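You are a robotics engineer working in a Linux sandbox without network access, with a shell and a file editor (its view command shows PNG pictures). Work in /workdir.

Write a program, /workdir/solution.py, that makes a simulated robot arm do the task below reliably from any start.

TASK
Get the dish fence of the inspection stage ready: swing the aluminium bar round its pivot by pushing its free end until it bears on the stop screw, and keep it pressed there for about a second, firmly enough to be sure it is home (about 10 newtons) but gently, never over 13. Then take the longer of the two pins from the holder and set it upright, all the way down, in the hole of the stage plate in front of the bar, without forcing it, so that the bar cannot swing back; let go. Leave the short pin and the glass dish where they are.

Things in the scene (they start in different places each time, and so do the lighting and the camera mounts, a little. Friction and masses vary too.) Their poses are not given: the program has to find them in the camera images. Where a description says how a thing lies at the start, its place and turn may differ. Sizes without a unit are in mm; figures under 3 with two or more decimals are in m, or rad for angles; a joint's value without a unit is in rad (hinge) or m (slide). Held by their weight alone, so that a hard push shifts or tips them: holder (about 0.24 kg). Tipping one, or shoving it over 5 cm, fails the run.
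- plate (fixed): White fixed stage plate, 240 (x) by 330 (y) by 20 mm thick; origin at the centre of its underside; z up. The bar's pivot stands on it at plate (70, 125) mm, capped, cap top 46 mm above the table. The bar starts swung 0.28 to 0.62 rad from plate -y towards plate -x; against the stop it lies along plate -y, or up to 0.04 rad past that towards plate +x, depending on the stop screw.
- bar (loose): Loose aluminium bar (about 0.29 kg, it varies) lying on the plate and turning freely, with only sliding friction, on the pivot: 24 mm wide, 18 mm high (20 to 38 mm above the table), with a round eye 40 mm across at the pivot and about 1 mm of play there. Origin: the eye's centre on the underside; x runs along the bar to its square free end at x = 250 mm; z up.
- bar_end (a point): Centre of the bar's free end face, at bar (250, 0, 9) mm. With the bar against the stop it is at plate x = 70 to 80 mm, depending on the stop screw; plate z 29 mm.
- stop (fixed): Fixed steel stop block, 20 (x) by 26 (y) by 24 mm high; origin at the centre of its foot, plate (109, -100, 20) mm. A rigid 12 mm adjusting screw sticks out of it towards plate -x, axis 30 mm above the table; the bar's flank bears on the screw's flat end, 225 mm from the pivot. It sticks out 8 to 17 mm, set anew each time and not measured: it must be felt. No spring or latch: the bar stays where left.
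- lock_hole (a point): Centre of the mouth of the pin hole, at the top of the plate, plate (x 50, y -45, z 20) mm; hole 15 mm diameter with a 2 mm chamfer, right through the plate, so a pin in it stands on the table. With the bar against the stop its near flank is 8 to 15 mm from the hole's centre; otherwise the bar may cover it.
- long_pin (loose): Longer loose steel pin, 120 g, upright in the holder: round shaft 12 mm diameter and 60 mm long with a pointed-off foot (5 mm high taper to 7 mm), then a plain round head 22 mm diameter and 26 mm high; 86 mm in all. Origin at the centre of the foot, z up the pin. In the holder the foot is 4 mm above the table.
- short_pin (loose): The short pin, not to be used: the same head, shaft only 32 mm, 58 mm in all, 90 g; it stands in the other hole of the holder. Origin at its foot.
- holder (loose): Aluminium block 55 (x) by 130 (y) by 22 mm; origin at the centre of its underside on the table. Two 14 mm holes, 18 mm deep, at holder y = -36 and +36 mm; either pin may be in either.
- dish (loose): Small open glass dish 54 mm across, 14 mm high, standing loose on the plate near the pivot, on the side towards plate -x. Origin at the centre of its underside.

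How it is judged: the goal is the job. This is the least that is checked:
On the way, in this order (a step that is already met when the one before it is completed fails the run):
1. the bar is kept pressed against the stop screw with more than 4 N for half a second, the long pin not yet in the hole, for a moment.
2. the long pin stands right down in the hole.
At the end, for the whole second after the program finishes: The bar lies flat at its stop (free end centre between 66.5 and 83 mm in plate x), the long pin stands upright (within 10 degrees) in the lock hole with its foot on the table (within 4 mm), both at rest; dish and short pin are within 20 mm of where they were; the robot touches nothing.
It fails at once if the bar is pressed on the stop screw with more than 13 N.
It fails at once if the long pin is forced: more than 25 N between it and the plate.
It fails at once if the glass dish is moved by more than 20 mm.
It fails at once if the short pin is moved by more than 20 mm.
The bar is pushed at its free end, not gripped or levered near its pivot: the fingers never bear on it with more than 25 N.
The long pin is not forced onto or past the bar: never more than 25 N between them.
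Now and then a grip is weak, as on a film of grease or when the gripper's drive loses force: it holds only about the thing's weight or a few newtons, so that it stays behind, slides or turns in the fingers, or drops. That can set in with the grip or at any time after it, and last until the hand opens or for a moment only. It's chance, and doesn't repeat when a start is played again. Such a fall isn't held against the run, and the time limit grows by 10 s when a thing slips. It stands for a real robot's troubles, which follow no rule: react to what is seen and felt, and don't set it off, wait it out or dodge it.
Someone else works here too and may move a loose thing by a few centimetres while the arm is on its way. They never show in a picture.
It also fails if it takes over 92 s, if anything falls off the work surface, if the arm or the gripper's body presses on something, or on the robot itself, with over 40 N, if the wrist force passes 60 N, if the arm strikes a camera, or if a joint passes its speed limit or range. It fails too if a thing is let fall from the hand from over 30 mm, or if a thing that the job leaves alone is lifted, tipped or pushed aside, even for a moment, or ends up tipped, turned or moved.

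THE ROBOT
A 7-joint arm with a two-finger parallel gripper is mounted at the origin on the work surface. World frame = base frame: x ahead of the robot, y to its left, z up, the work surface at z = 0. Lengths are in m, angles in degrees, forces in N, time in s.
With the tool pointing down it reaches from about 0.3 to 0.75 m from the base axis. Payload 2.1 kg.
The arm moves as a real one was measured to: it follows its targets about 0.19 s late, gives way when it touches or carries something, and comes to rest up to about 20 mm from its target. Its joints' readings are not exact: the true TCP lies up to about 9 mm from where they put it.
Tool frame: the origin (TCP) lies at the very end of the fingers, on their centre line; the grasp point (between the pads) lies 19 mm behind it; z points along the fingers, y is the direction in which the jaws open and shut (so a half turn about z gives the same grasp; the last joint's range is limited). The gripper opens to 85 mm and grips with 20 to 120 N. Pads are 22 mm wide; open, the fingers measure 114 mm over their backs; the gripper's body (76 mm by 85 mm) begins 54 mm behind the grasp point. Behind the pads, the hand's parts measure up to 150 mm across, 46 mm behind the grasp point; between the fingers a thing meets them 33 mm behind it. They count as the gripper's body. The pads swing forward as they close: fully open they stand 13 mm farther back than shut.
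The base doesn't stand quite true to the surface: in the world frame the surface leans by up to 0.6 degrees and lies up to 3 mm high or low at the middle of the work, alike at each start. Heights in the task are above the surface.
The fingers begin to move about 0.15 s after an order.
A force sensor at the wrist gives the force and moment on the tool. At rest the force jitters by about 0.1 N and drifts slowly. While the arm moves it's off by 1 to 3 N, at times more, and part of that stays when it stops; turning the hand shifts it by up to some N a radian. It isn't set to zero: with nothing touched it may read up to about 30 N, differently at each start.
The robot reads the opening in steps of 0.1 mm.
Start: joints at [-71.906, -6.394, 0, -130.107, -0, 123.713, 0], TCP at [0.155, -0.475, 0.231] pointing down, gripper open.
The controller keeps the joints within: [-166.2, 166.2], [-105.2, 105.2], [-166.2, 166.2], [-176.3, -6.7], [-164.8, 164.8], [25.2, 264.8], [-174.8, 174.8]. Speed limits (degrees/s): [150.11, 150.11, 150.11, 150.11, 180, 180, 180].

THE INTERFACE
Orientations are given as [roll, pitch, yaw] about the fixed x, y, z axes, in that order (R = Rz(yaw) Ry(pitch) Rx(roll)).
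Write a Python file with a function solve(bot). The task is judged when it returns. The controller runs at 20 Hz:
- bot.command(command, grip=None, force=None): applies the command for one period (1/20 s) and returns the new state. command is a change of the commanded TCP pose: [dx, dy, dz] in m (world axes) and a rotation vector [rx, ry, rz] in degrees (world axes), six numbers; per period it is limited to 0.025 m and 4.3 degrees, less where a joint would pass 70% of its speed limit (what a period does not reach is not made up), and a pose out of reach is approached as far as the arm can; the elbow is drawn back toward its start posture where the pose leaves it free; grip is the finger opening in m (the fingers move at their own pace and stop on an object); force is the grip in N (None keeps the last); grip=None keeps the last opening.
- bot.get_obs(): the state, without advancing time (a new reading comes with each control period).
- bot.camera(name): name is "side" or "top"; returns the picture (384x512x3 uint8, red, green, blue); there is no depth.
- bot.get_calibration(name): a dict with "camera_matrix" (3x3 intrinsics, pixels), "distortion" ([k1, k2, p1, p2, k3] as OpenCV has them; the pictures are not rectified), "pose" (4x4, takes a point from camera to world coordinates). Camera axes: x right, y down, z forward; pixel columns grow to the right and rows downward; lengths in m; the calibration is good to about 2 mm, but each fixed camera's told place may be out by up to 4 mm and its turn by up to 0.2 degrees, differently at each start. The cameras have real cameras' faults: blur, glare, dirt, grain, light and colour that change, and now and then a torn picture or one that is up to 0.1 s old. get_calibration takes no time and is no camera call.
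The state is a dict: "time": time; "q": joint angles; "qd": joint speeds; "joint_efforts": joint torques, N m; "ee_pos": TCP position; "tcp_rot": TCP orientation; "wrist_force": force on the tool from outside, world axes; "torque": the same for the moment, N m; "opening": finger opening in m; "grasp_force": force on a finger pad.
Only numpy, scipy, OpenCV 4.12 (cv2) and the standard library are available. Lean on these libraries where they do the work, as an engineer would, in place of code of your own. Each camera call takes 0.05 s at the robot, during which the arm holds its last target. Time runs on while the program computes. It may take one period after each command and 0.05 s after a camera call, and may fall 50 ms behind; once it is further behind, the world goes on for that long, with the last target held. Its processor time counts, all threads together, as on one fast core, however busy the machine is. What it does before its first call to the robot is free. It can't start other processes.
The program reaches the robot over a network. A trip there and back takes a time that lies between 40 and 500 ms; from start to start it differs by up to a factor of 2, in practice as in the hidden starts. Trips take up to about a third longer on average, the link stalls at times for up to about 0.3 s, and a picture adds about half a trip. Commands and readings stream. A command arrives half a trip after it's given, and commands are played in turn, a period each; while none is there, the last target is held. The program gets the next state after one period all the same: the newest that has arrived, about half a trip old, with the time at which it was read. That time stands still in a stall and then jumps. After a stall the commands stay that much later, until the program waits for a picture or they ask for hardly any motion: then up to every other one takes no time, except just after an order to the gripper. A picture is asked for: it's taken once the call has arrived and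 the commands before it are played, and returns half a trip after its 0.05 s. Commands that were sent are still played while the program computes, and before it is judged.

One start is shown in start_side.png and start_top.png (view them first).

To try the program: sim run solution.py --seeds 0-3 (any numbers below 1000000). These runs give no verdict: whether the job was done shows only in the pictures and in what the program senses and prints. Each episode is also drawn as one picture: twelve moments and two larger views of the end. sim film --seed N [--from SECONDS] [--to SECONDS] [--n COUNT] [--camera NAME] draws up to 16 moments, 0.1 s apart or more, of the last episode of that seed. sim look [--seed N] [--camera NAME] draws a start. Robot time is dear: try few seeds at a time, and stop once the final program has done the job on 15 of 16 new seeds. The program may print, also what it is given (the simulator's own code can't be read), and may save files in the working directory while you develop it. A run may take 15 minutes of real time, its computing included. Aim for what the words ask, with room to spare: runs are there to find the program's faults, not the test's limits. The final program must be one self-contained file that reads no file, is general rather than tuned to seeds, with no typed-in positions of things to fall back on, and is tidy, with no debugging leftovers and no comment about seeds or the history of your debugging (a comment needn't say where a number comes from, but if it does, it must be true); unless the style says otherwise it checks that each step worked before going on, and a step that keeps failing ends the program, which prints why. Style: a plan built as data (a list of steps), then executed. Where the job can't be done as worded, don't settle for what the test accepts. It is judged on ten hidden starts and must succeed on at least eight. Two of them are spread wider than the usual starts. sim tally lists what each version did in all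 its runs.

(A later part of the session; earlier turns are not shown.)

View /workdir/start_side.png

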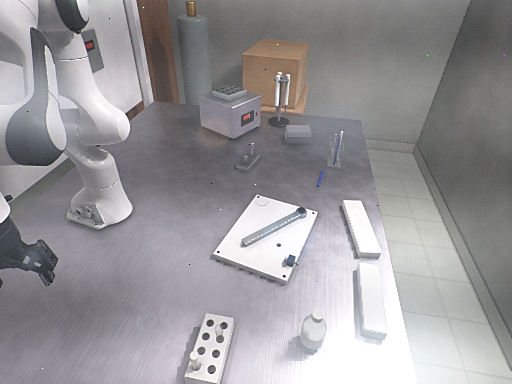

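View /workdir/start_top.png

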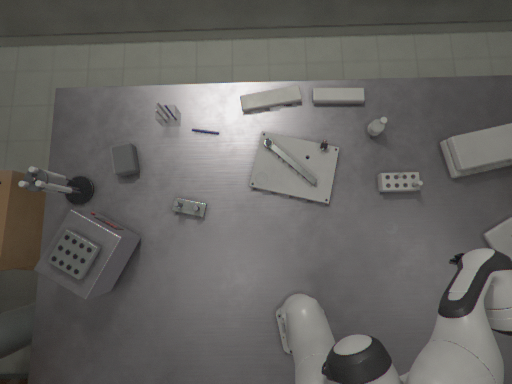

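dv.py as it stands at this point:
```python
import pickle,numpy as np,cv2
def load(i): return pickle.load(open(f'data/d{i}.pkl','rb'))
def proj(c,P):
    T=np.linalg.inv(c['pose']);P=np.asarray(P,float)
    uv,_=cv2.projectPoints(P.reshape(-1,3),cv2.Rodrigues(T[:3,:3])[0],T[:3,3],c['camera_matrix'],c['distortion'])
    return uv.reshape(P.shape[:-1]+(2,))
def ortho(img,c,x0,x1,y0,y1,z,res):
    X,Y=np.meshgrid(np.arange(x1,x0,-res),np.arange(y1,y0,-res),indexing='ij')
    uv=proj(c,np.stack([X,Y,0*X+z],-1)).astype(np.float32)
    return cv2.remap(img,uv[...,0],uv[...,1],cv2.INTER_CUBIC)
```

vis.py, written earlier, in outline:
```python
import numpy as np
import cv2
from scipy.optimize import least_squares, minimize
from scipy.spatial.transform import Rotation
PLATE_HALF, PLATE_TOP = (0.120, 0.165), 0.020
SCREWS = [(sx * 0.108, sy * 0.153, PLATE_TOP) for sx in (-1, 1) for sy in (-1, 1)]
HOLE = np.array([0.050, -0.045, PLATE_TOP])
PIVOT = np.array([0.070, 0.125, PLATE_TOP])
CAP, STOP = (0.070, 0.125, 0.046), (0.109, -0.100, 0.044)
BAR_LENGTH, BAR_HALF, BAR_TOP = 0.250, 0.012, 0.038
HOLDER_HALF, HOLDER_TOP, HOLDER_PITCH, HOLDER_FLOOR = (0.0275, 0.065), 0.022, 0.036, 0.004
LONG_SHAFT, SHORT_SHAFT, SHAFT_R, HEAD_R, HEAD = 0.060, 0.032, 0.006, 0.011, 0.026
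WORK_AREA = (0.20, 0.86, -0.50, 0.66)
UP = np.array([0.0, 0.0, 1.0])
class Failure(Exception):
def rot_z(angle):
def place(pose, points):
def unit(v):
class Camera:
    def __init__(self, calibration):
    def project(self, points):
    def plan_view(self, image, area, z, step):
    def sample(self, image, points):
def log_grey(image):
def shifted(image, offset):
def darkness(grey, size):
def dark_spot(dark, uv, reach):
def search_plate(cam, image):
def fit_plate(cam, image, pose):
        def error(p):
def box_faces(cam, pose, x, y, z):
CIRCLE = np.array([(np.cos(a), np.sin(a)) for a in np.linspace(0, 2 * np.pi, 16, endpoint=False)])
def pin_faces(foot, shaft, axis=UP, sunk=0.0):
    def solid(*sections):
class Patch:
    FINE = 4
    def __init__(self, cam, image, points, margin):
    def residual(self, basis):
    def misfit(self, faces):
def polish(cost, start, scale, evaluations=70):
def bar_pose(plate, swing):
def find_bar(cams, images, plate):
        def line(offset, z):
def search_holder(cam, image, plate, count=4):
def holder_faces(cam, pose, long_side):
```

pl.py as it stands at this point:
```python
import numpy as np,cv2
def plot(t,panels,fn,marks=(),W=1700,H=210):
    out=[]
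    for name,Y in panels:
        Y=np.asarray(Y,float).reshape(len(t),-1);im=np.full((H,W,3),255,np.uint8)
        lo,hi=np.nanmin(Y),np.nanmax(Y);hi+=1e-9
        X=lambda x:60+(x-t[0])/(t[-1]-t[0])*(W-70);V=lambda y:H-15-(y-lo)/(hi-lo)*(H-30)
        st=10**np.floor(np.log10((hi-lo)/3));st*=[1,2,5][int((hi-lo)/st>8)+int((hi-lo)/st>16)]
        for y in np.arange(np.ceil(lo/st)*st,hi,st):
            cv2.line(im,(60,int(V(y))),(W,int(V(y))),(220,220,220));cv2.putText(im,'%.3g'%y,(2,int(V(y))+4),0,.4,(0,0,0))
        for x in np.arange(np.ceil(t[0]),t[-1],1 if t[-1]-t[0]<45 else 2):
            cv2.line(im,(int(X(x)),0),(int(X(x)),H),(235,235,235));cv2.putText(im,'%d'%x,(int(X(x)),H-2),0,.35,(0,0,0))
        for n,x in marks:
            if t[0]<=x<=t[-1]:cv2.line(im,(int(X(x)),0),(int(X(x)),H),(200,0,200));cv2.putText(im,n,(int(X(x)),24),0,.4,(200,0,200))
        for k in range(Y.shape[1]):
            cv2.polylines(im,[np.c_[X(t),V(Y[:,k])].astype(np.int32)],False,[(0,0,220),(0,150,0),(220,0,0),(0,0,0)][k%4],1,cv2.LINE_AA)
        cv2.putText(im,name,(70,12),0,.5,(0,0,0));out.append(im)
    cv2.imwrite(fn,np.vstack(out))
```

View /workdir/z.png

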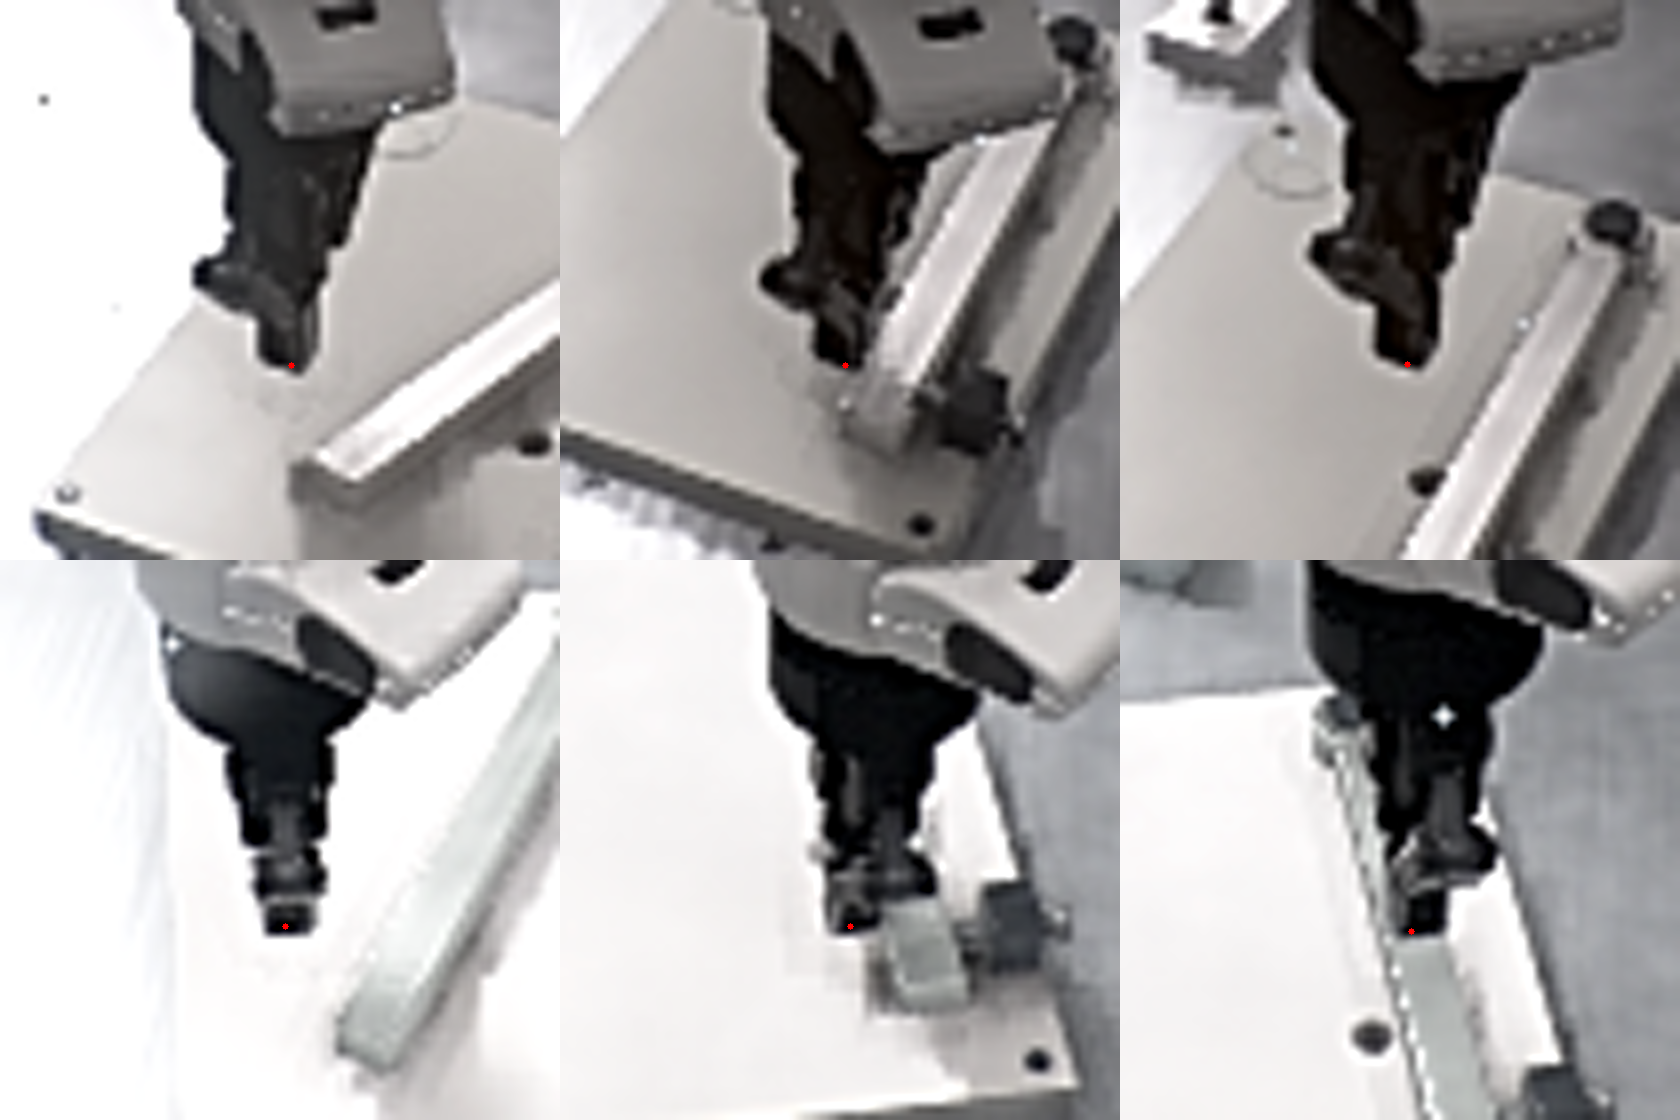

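```bash
cd /workdir; sed -i "/^ *print('   cand/d;/^    print()$/d" vis.py; cat > t2.py <<'E'
from dv import load
from vis import *
import time
far=[0,1,5,7,9,10,15]
def outline(cam,faces,low,shape):
    m=np.zeros(shape,np.uint8)
    for f in faces: cv2.fillConvexPoly(m,cv2.convexHull(np.round((cam.project(f)-low)*16).astype(np.int32)),1,shift=4)
    return m>0
V=[]
for i in range(16):
    d=load(i);cams={n:Camera(d['cal'][n]) for n in('top','side')};ims={n:np.median(d[n][:3],0).astype(np.float32) for n in cams}
    p,n=fit_plate(cams['top'],ims['top'],search_plate(cams['top'],ims['top']));ps,ns=fit_plate(cams['side'],ims['side'],p)
    cams['side'].origin[:2]+=(p-ps)[:2]
    h=[h for h in search_holder(cams['top'],ims['top'],p) if h[1]>-.2][0]
    P=holder_patch(cams['top'],ims['top'],h)
    h,_=polish(lambda q:P.misfit(holder_faces(cams['top'],q,1)),h,[.003,.003,.04])
    c=cams['side'];g=cv2.GaussianBlur(np.sqrt(ims['side']),(0,0),.7)
    G=np.sqrt((cv2.Sobel(g,-1,1,0)**2).sum(2));G2=np.sqrt((cv2.Sobel(g,-1,1,0)**2+cv2.Sobel(g,-1,0,1)**2).sum(2))
    def head(s,sh):return outline(c,pin_faces(place(h,(0,s*.036,.004)),sh)[1:],0,G.shape)
    a=head(1,LONG_SHAFT);b=head(1,SHORT_SHAFT)|head(-1,LONG_SHAFT)
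    allb=outline(c,holder_faces(c,h,-1),0,G.shape);allb=cv2.dilate(allb.astype(np.uint8),np.ones((5,5)))>0
    a2=a&~allb
    ring=(cv2.dilate(a.astype(np.uint8),np.ones((15,15)))>0)&~(cv2.dilate(a.astype(np.uint8),np.ones((7,7)))>0)&~allb
    P=holder_patch(c,ims['side'],h)
    f=[polish(lambda q:P.misfit(holder_faces(c,h+[*q,0],s))+.01*(q@q)/.004**2,[0,0],[.002,.003],30)[1] for s in(1,-1)]
    print(i,i in far,a2.sum(),'ratio %.2f  vsring %.2f  contrast %.2f'%(G2[a2].mean()/G2[head(-1,SHORT_SHAFT)|b].mean(),G2[a2].mean()/np.median(G2[ring]),(G2[a2].mean()-np.median(G2[ring]))/(G2[head(-1,SHORT_SHAFT)|b].mean()-np.median(G2[ring]))),'fit %.3f'%(f[1]-f[0]))
    u,v=c.project([*h[:2],.035]).astype(int)
    z=ims['side'][v-22:v+22,u-22:u+22];z=cv2.resize(((z-z.min())/np.ptp(z)*255).astype(np.uint8),None,fx=6,fy=6,interpolation=cv2.INTER_CUBIC)
    for fa in holder_faces(c,h,1 if i in far else -1):cv2.polylines(z,[cv2.convexHull(((c.project(fa)-[u-22,v-22]+.5)*6).astype(np.int32))],True,(255,0,0))
    V.append(z)
    r=[]
    for n in cams:
        c=cams[n]
        P=Patch(c,ims[n],place(p,[(-.09,-.1,.02),(.09,-.13,.02),(.08,.1,.04),(0,.1,.04)]),0)
        sw=np.arange(-.1,.85,.02);t=time.process_time()
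        co=[P.misfit(box_faces(c,bar_pose(p,s),(0,.25),(-.012,.012),(.02,.038))) for s in sw];r.append((sw[np.argmin(co)].round(2),round(min(co)/np.median(co),2)))
    print('     bar',r,find_bar(cams,ims,p).round(3),time.process_time()-t)
cv2.imwrite('z.png',np.vstack([np.hstack(V[k:k+4]) for k in range(0,16,4)])[...,::-1])
E
python3 t2.py | sed 's/np.float64//g'
```

View /workdir/z.png

```text
0 True 20 ratio 0.74  vsring 7.47  contrast 0.71 fit 0.048
     bar [((0.34), (0.89)), ((0.32), (0.79))] 0.332 0.06926483400000016
1 True 22 ratio 1.33  vsring 5.87  contrast 1.43 fit 0.026
     bar [((0.52), (0.86)), ((0.44), (0.66))] 0.512 0.06497097000000007
2 False 23 ratio 0.09  vsring 1.08  contrast 0.01 fit -0.105
     bar [((0.48), (0.69)), ((0.46), (0.66))] 0.468 0.06217916800000012
3 False 20 ratio 0.13  vsring 0.85  contrast -0.03 fit -0.072
     bar [((0.48), (0.56)), ((0.46), (0.7))] 0.472 0.06253353800000028
4 False 21 ratio 0.33  vsring 1.41  contrast 0.13 fit -0.015
     bar [((0.5), (0.88)), ((0.42), (0.91))] 0.488 0.0760518690000005
5 True 17 ratio 1.20  vsring 3.40  contrast 1.32 fit 0.048
     bar [((0.46), (0.7)), ((0.46), (0.7))] 0.468 0.06231127899999933
6 False 21 ratio 0.26  vsring 1.15  contrast 0.04 fit -0.002
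     bar [((0.66), (0.87)), ((0.56), (0.89))] 0.636 0.0664433510000002
7 True 18 ratio 0.85  vsring 3.32  contrast 0.80 fit 0.011
     bar [((0.56), (0.82)), ((0.52), (0.74))] 0.528 0.07857228099999958
8 False 17 ratio 0.20  vsring 1.49  contrast 0.07 fit 0.007
     bar [((0.58), (0.79)), ((0.52), (0.69))] 0.556 0.06559628100000126
9 True 22 ratio 1.20  vsring 20.64  contrast 1.21 fit 0.084
     bar [((0.64), (0.86)), ((0.6), (0.53))] 0.612 0.06752882199999988
10 True 21 ratio 0.97  vsring 5.28  contrast 0.97 fit 0.047
     bar [((0.32), (0.93)), ((0.42), (0.86))] 0.428 0.07634830800000003
11 False 20 ratio 0.15  vsring 0.64  contrast -0.11 fit -0.039
     bar [((0.42), (0.94)), ((0.34), (0.84))] 0.404 0.06604004100000083
12 False 18 ratio 0.22  vsring 1.13  contrast 0.03 fit 0.011
     bar [((0.62), (0.8)), ((0.58), (0.73))] 0.584 0.06268663900000071
13 False 22 ratio 0.15  vsring 1.28  contrast 0.04 fit -0.054
     bar [((0.6), (0.81)), ((0.58), (0.6))] 0.588 0.06121601699999957
14 False 23 ratio 0.17  vsring 0.70  contrast -0.10 fit 0.003
     bar [((0.42), (0.69)), ((0.4), (0.49))] 0.4 0.06512582100000053
15 True 23 ratio 0.58  vsring 2.33  contrast 0.44 fit -0.005
     bar [((0.44), (0.73)), ((0.42), (0.59))] 0.436 0.06421794999999975
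```

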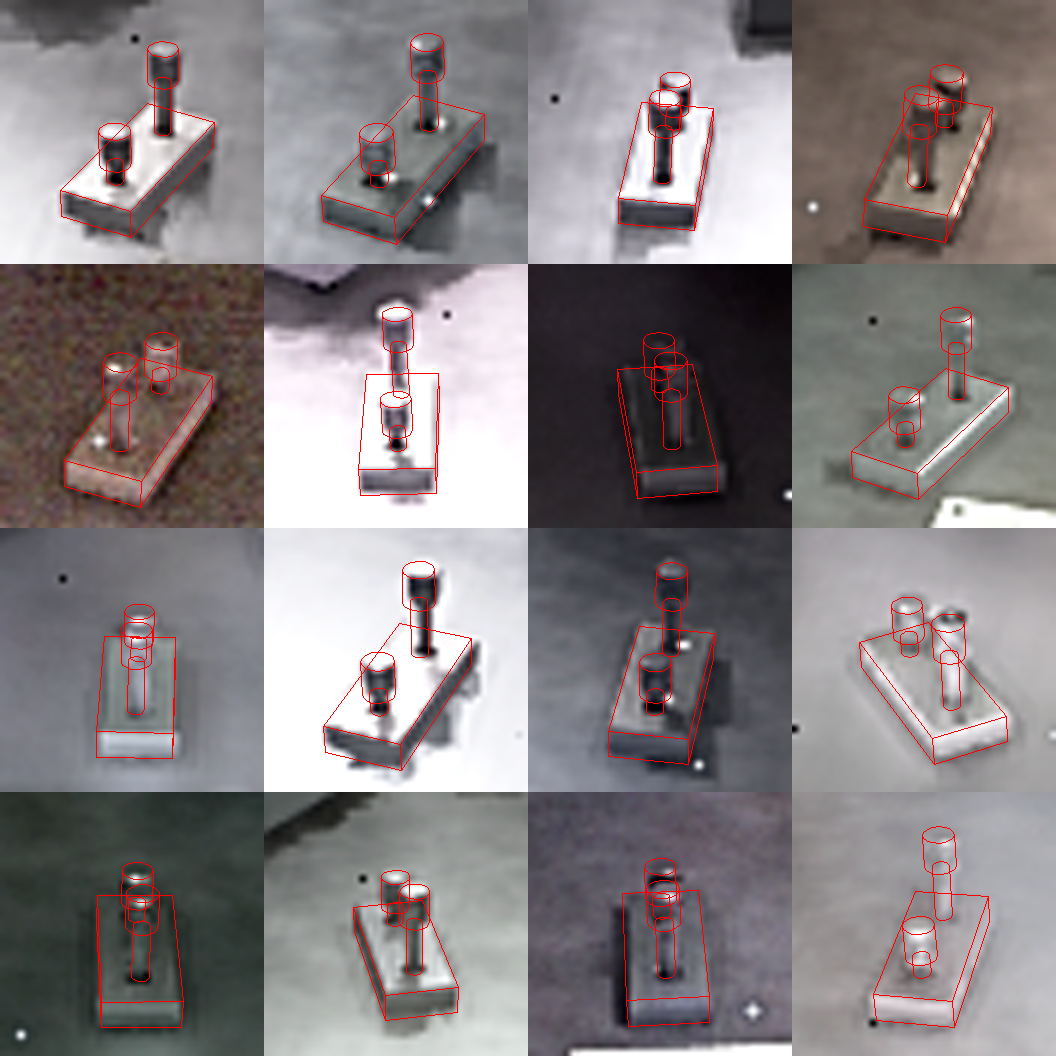

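```bash
cd /workdir; cat > fr.py <<'E'
import numpy as np,pickle,glob
from scipy.spatial.transform import Rotation as Ro
from pl import plot
DH=[(0,.333,0),(0,0,-90),(0,.316,90),(.0825,0,90),(-.0825,.384,-90),(0,0,90),(.088,0,90)]
def jac(q,tcp):
    T=np.eye(4);c=[]
    for (a,d,al),t in zip(DH,np.radians(q)):
        R=Ro.from_euler('XZ',[np.radians(al),t]).as_matrix();M=np.eye(4);M[:3,:3]=R;M[:3,3]=[a,0,0]+R[:,2]*d;T=T@M
        c.append(np.r_[np.cross(T[:3,2],tcp-T[:3,3]),T[:3,2]])
    return np.array(c).T,np.linalg.inv(T)@np.r_[tcp,1]
if __name__=='__main__':
  for k,f in enumerate(sorted(glob.glob('data/e1*'))[::-1][:1]):
    L,m,pics,p,cal=pickle.load(open(f,'rb'));t=L[:,0];E=[]
    Rc=Ro.from_euler('xyz',[np.pi,0,p[2]])
    for i in range(60,len(L)):
        J,x=jac(L[i,16:23],L[i,4:7])
        e=np.r_[L[i-8:i-3,1:4].mean(0)-L[i,4:7],(Rc*Ro.from_euler('xyz',L[i,13:16],degrees=True).inv()).as_rotvec()]
        E.append(np.degrees(np.linalg.pinv(J)@e))
    print(x);E=np.array(E);qd=np.gradient(L[:,16:23],axis=0)[60:]*20
    plot(t[60:],[('e 2 4 6',E[:,[1,3,5]].clip(-1,1)),('qd',qd[:,[1,3,5]].clip(-2,2)),('e 1 3 5 7',E[:,[0,2,4,6]].clip(-1,1)),('qd',qd[:,[0,2,4,6]].clip(-2,2))],'p0.png',[(n,t[i-1]) for n,i in m],H=280)
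E
python3 fr.py
```

View /workdir/p0.png

```text
[-1.11022302e-16 -6.66133815e-16  2.80400000e-01  1.00000000e+00]
```

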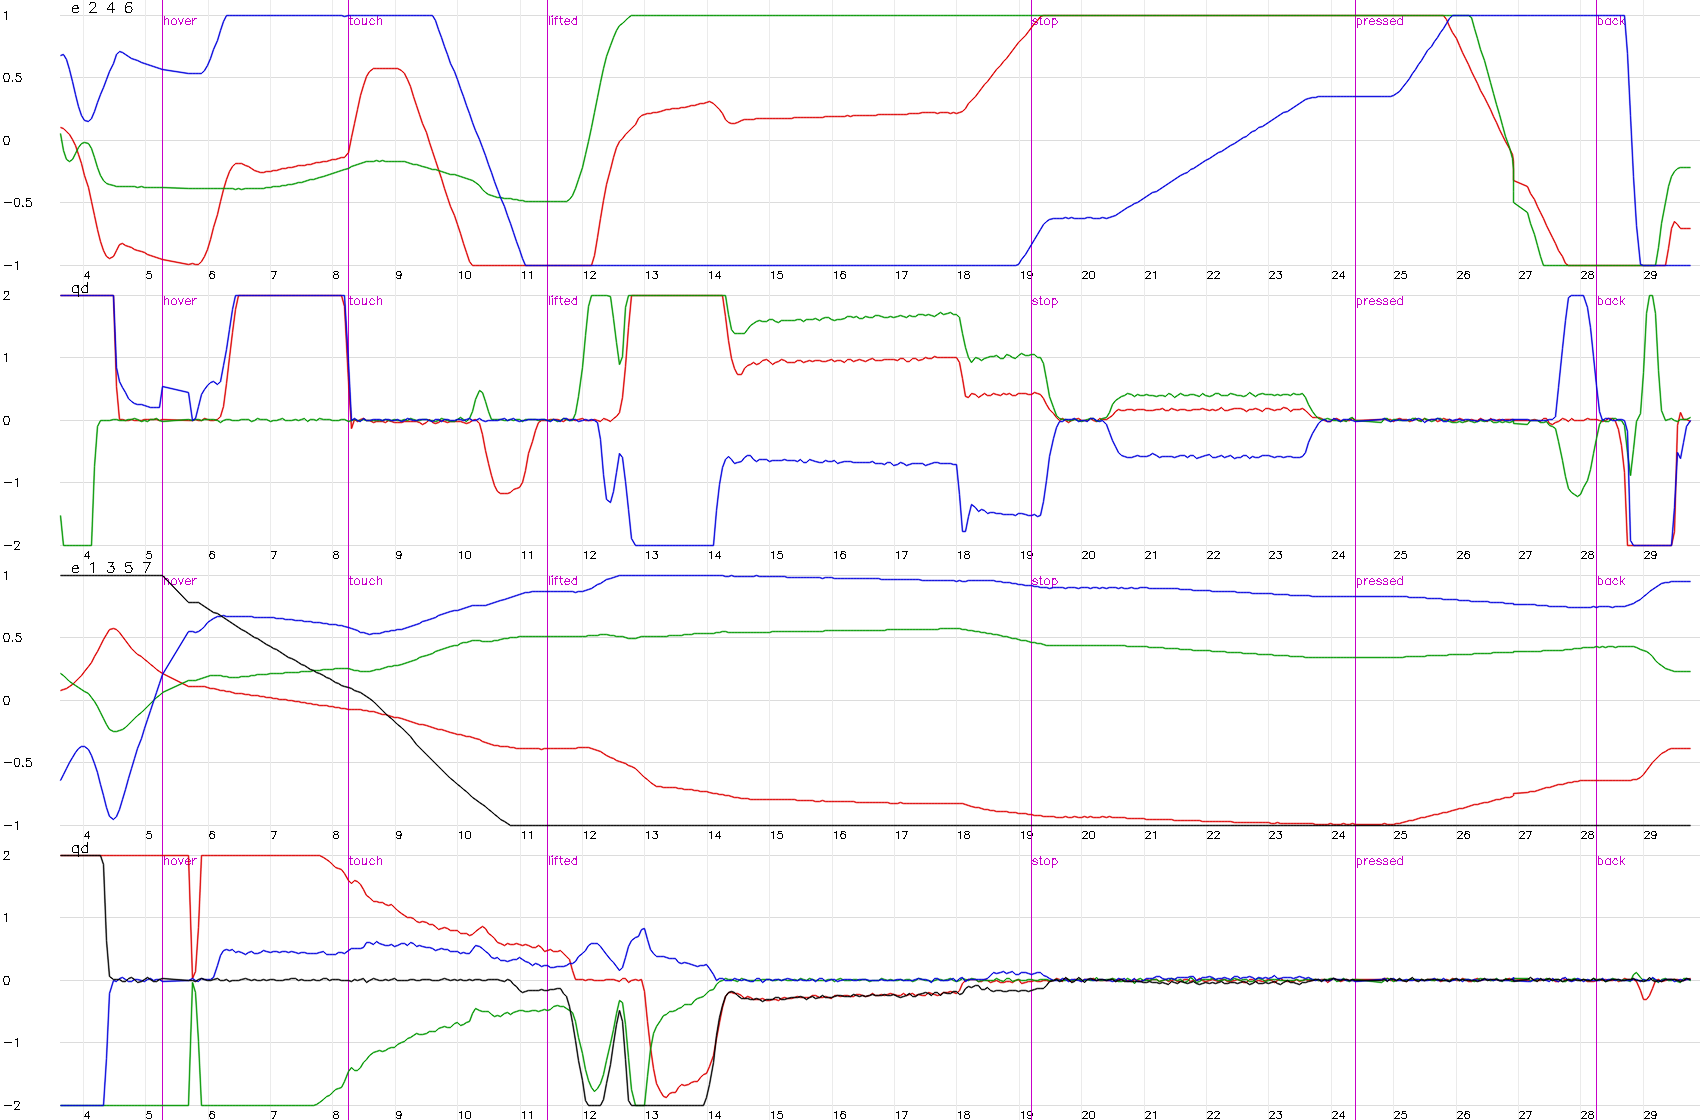

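```bash
cd /workdir; cat > fr2.py <<'E'
from fr import *
for k,f in enumerate(sorted(glob.glob('data/e1*'))[::-1]):
    L,m,pics,p,cal=pickle.load(open(f,'rb'));t=L[:,0];E=[]
    Rc=Ro.from_euler('xyz',[np.pi,0,p[2]])
    qd=np.gradient(L[:,16:23],axis=0)*20
    for i in list(range(70,260,8))+[300,340]+list(range(len(L)-40,len(L),4)):
        J,x=jac(L[i,16:23],L[i,4:7])
        e=np.r_[L[i-8:i-3,1:4].mean(0)-L[i,4:7],(Rc*Ro.from_euler('xyz',L[i,13:16],degrees=True).inv()).as_rotvec()]
        np.set_printoptions(precision=2,suppress=True,linewidth=200)
        print(round(t[i],1),np.degrees(np.linalg.pinv(J)@e)[[1,3,5]],qd[i,[1,3,5]],np.linalg.norm(L[i,7:10]-L[0,7:10]).round(1),L[i,16:23].round())
E
python3 fr2.py
```

```text
4.1 [-0.49 -0.07  0.17] [23.33 -2.02 22.4 ] 1.2 [ -19.    7.   19. -138.   -3.  144.   17.]
4.5 [-0.88 -0.37  0.69] [0.54 0.01 0.84] 0.5 [ -16.   12.   16. -139.   -5.  149.   18.]
4.9 [-0.89 -0.38  0.62] [-0.   -0.02  0.25] 0.5 [ -14.   12.   14. -139.   -5.  149.   18.]
5.7 [-0.99 -0.39  0.53] [-0.    0.01  0.44] 0.5 [ -11.   12.   11. -139.   -5.  149.   18.]
6.1 [-0.7  -0.39  0.72] [-0.01  0.01  0.62] 0.4 [ -10.   12.   10. -139.   -4.  149.   18.]
6.5 [-0.19 -0.39  1.09] [ 2.06 -0.    2.16] 0.6 [  -9.   12.    9. -139.   -4.  149.   18.]
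6.9 [-0.26 -0.38  1.03] [2.07 0.01 2.13] 0.6 [  -8.   13.    8. -139.   -4.  150.   18.]
7.3 [-0.22 -0.36  1.04] [ 2.06 -0.02  2.12] 0.5 [  -7.   14.    7. -139.   -4.  151.   18.]
7.7 [-0.19 -0.31  1.02] [2.06 0.   2.15] 0.4 [  -6.   14.    6. -139.   -4.  152.   18.]
8.1 [-0.15 -0.25  1.  ] [ 2.07 -0.01  2.12] 0.5 [  -5.   15.    5. -139.   -4.  153.   18.]
8.5 [ 0.44 -0.18  1.49] [0.02 0.01 0.02] 9.4 [  -4.   16.    4. -139.   -3.  153.   18.]
8.9 [ 0.57 -0.17  1.62] [-0.01 -0.    0.01] 10.5 [  -4.   16.    4. -139.   -3.  153.   18.]
9.3 [ 0.35 -0.19  1.42] [-0.02  0.01 -0.01] 8.4 [  -3.   16.    3. -139.   -3.  153.   18.]
9.7 [-0.24 -0.25  0.88] [-0.04 -0.    0.01] 5.8 [  -3.   16.    3. -139.   -3.  153.   18.]
10.1 [-0.83 -0.3   0.34] [-0.04  0.01 -0.  ] 2.9 [  -3.   15.    3. -139.   -3.  153.   18.]
10.5 [-1.36 -0.44 -0.19] [-0.7   0.13 -0.01] 0.4 [  -2.   15.    3. -138.   -2.  153.   18.]
10.9 [-1.51 -0.48 -0.74] [-1.11 -0.    0.02] 0.5 [  -2.   15.    2. -138.   -2.  153.   18.]
11.3 [-1.6  -0.5  -1.08] [-0.03 -0.01  0.01] 0.7 [  -2.   15.    2. -138.   -2.  153.   18.]
11.7 [-1.6  -0.49 -1.08] [-0.02  0.02  0.03] 0.8 [  -2.   15.    2. -138.   -2.  153.   18.]
12.1 [-1.2  -0.01 -1.34] [-0.01  1.81 -0.01] 0.3 [  -2.   15.    2. -138.   -2.  153.   18.]
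12.5 [-0.14  0.82 -1.78] [ 0.02  1.62 -1.14] 0.4 [  -2.   15.    1. -137.   -2.  153.   17.]
12.9 [ 0.17  1.05 -1.75] [ 3.11  5.6  -2.35] 0.7 [  -2.   15.    1. -136.   -2.  152.   16.]
13.3 [ 0.24  1.11 -1.67] [ 3.98  6.68 -2.65] 0.8 [  -2.   17.    0. -134.   -1.  151.   15.]
13.7 [ 0.27  1.14 -1.67] [ 4.21  7.14 -2.91] 0.9 [  -3.   18.   -0. -131.   -1.  150.   14.]
16.0 [ 0.19  1.16 -1.75] [ 0.97  1.61 -0.66] 1.1 [  -4.   22.   -0. -125.   -1.  148.   13.]
18.0 [ 0.22  1.2  -1.75] [ 1.    1.69 -0.71] 1.0 [  -5.   24.   -0. -121.   -1.  146.   12.]
27.8 [-1.03 -1.58  2.16] [-0.02 -1.09  1.95] 3.9 [  -5.   25.   -0. -119.   -1.  143.   12.]
28.0 [-1.22 -1.67  1.86] [-0.   -1.19  2.16] 2.5 [  -5.   25.   -0. -119.   -1.  143.   12.]
28.2 [-1.28 -1.59  1.56] [ 0.   -0.54  1.02] 1.7 [  -5.   25.   -0. -119.   -1.  143.   12.]
28.4 [-1.27 -1.56  1.5 ] [-0.01 -0.02  0.02] 2.0 [  -5.   25.   -0. -119.   -1.  143.   12.]
28.6 [-1.36 -1.57  1.42] [-0.15 -0.01  0.01] 1.8 [  -5.   25.   -0. -119.   -1.  143.   12.]
28.8 [-2.41 -1.57  0.2 ] [-4.28 -0.9  -1.93] 4.6 [  -5.   25.   -0. -119.   -1.  143.   12.]
29.0 [-3.48 -1.42 -1.41] [-19.34   0.77 -13.96] 0.5 [  -5.   23.   -0. -119.   -1.  142.   12.]
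29.2 [-2.33 -1.02 -1.59] [-22.93   1.7  -21.62] 1.2 [  -5.   18.   -0. -119.   -1.  137.   12.]
29.4 [-0.87 -0.37 -1.25] [-9.04  0.01 -7.51] 1.7 [  -5.   15.   -0. -119.   -1.  134.   12.]
29.6 [-0.71 -0.22 -1.3 ] [ 0.11  0.   -0.61] 0.7 [  -5.   14.   -0. -119.   -1.  134.   12.]
4.1 [-0.6  -0.14  0.2 ] [22.58 -2.11 22.35] 0.8 [ -27.    7.   13. -138.   -2.  144.  -27.]
4.5 [-0.91 -0.44  0.75] [0.51 0.01 0.74] 0.7 [ -24.   12.   11. -138.   -3.  148.  -26.]
4.9 [-0.88 -0.44  0.72] [-0.02 -0.01  0.11] 0.5 [ -23.   12.   10. -138.   -3.  148.  -26.]
5.7 [-0.93 -0.45  0.67] [-0.   -0.01  0.25] 0.6 [ -21.   12.    8. -138.   -3.  148.  -26.]
6.1 [-0.63 -0.45  0.87] [-0.02  0.01  0.56] 0.7 [ -21.   12.    7. -138.   -3.  149.  -26.]
6.5 [-0.25 -0.46  1.14] [ 2.29 -0.01  2.29] 0.5 [ -20.   12.    6. -138.   -3.  149.  -26.]
6.9 [-0.31 -0.44  1.09] [ 1.96 -0.01  2.01] 0.6 [ -19.   13.    6. -138.   -3.  150.  -26.]
7.3 [-0.26 -0.41  1.1 ] [2.08 0.02 2.09] 0.2 [ -18.   14.    5. -138.   -3.  151.  -26.]
7.7 [-0.23 -0.37  1.08] [ 2.06 -0.01  2.13] 0.5 [ -17.   15.    4. -138.   -3.  152.  -26.]
8.1 [-0.19 -0.31  1.06] [ 2.08 -0.    2.11] 0.6 [ -17.   16.    4. -138.   -3.  153.  -26.]
8.5 [ 0.43 -0.24  1.59] [-0.01 -0.01  0.  ] 8.1 [ -16.   16.    3. -138.   -3.  153.  -26.]
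8.9 [ 0.49 -0.23  1.65] [-0.02  0.01  0.  ] 9.9 [ -16.   16.    3. -138.   -2.  153.  -26.]
9.3 [ 0.21 -0.26  1.39] [-0.03  0.    0.01] 7.7 [ -16.   16.    3. -138.   -2.  153.  -26.]
9.7 [-0.38 -0.31  0.85] [-0.03 -0.    0.01] 5.3 [ -16.   16.    2. -138.   -2.  153.  -26.]
10.1 [-0.95 -0.36  0.32] [-0.05  0.    0.02] 2.2 [ -15.   16.    2. -138.   -2.  153.  -26.]
10.5 [-1.42 -0.47 -0.22] [-0.97  0.    0.  ] 0.8 [ -15.   16.    2. -138.   -2.  153.  -26.]
10.9 [-1.54 -0.5  -0.76] [-1.05 -0.01  0.02] 0.8 [ -15.   15.    2. -138.   -2.  153.  -26.]
11.3 [-1.59 -0.51 -0.97] [-0.   -0.01  0.  ] 0.6 [ -15.   15.    2. -138.   -2.  153.  -26.]
11.7 [-1.58 -0.49 -0.98] [-0.03  0.   -0.02] 0.5 [ -15.   15.    2. -138.   -2.  153.  -26.]
12.1 [-0.75  0.33 -1.5 ] [-0.04  2.95 -0.09] 1.0 [ -14.   15.    1. -137.   -2.  153.  -26.]
12.5 [ 0.13  1.   -1.7 ] [ 1.3   1.65 -0.79] 0.8 [ -14.   15.    1. -136.   -2.  152.  -26.]
12.9 [ 0.26  1.17 -1.65] [ 4.96  8.07 -3.09] 1.0 [ -14.   17.    1. -134.   -2.  151.  -26.]
13.3 [ 0.24  1.14 -1.65] [ 4.9   8.23 -3.36] 1.0 [ -14.   19.    1. -131.   -2.  150.  -26.]
13.7 [ 0.28  1.18 -1.66] [ 4.94  8.38 -3.43] 0.5 [ -14.   21.    1. -127.   -1.  149.  -26.]
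16.0 [ 0.24  1.26 -1.75] [ 0.99  1.75 -0.75] 0.5 [ -13.   27.    1. -116.   -1.  144.  -26.]
18.0 [ 0.28  1.31 -1.75] [ 1.01  1.77 -0.77] 0.8 [ -13.   29.    1. -113.   -1.  143.  -26.]
28.5 [-1.05 -1.43  1.78] [ 0.01 -1.03  1.97] 1.9 [ -12.   31.    0. -109.   -1.  139.  -26.]
28.7 [-1.24 -1.58  1.57] [ 0.01 -0.6   1.22] 1.0 [ -12.   31.    0. -109.   -1.  139.  -26.]
28.9 [-1.3  -1.65  1.54] [ 0.03 -0.    0.  ] 1.2 [ -12.   31.    0. -109.   -1.  139.  -26.]
29.1 [-1.3  -1.65  1.54] [-0.02  0.01  0.  ] 1.2 [ -12.   31.    0. -109.   -1.  139.  -26.]
29.3 [-1.38 -1.66  1.47] [-0.25  0.01  0.  ] 0.9 [ -12.   31.    0. -109.   -1.  139.  -26.]
29.5 [-2.16 -1.61  0.42] [-5.87 -0.79 -3.77] 4.3 [ -12.   31.    0. -109.   -1.  139.  -26.]
29.7 [-2.6  -1.46 -0.87] [-19.97   1.09 -14.47] 1.5 [ -12.   28.    0. -109.   -1.  137.  -26.]
29.9 [-1.44 -1.03 -0.89] [-19.8    0.98 -18.32] 1.0 [ -12.   24.    0. -109.   -1.  133.  -26.]
30.1 [-0.55 -0.35 -1.03] [-5.59  0.01 -4.64] 1.5 [ -12.   21.    0. -109.   -1.  131.  -26.]
30.3 [-0.66 -0.2  -1.26] [ 0.02  0.   -0.44] 0.6 [ -12.   21.    0. -109.   -1.  130.  -26.]
```

```bash
cd /workdir; cat > fr3.py <<'E'
from fr import *
from scipy.optimize import least_squares
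D=[]
for k,f in enumerate(sorted(glob.glob('data/e1*'))[::-1]):
    L,m,pics,p,cal=pickle.load(open(f,'rb'));t=L[:,0]
    Rc=Ro.from_euler('xyz',[np.pi,0,p[2]]);qd=np.gradient(L[:,16:23],axis=0)*20
    for i in range(95,len(L)):
        J,x=jac(L[i,16:23],L[i,4:7])
        e=np.r_[L[i-8:i-3,1:4].mean(0)-L[i,4:7],(Rc*Ro.from_euler('xyz',L[i,13:16],degrees=True).inv()).as_rotvec()]
        D.append((J,e,qd[i],np.r_[L[i,7:10]-L[90,7:10],0,0,0],k,t[i]))
J,e,qd,F,K,t=map(np.array,zip(*D));eq=np.einsum('nij,nj->ni',np.linalg.pinv(J),e)
def tau(x):return np.einsum('nji,nj->ni',J,e*np.repeat(x[:2],3)+F)[:,[1,3,5]]+eq[:,[1,3,5]]*x[2:5]
v=qd[:,[1,3,5]];ok=(abs(v)>.3)&(abs(v).max(1)<9)[:,None]
r=least_squares(lambda x:((tau(x)-x[5:8]*np.sign(v)-x[8:11])*ok).ravel(),[400,15,30,25,25,1,1,1,0,0,0],loss='soft_l1',f_scale=.1)
print(r.x.round(2),np.sqrt((r.fun**2).sum()/ok.sum()))
s=K==0;plot(t[s],[('tau',tau(r.x)[s].clip(-4,4)),('qd',v[s].clip(-2,2))],'p0.png',H=350)
E
python3 fr3.py
```

View /workdir/p0.png

```text
[ 2.1564e+02 -9.0000e-02  2.3390e+01  2.6100e+01  2.7260e+01  5.5000e-01
  7.1000e-01  7.1000e-01 -9.4000e-01  1.4000e-01 -1.0000e-02] 0.2819801931531035
```

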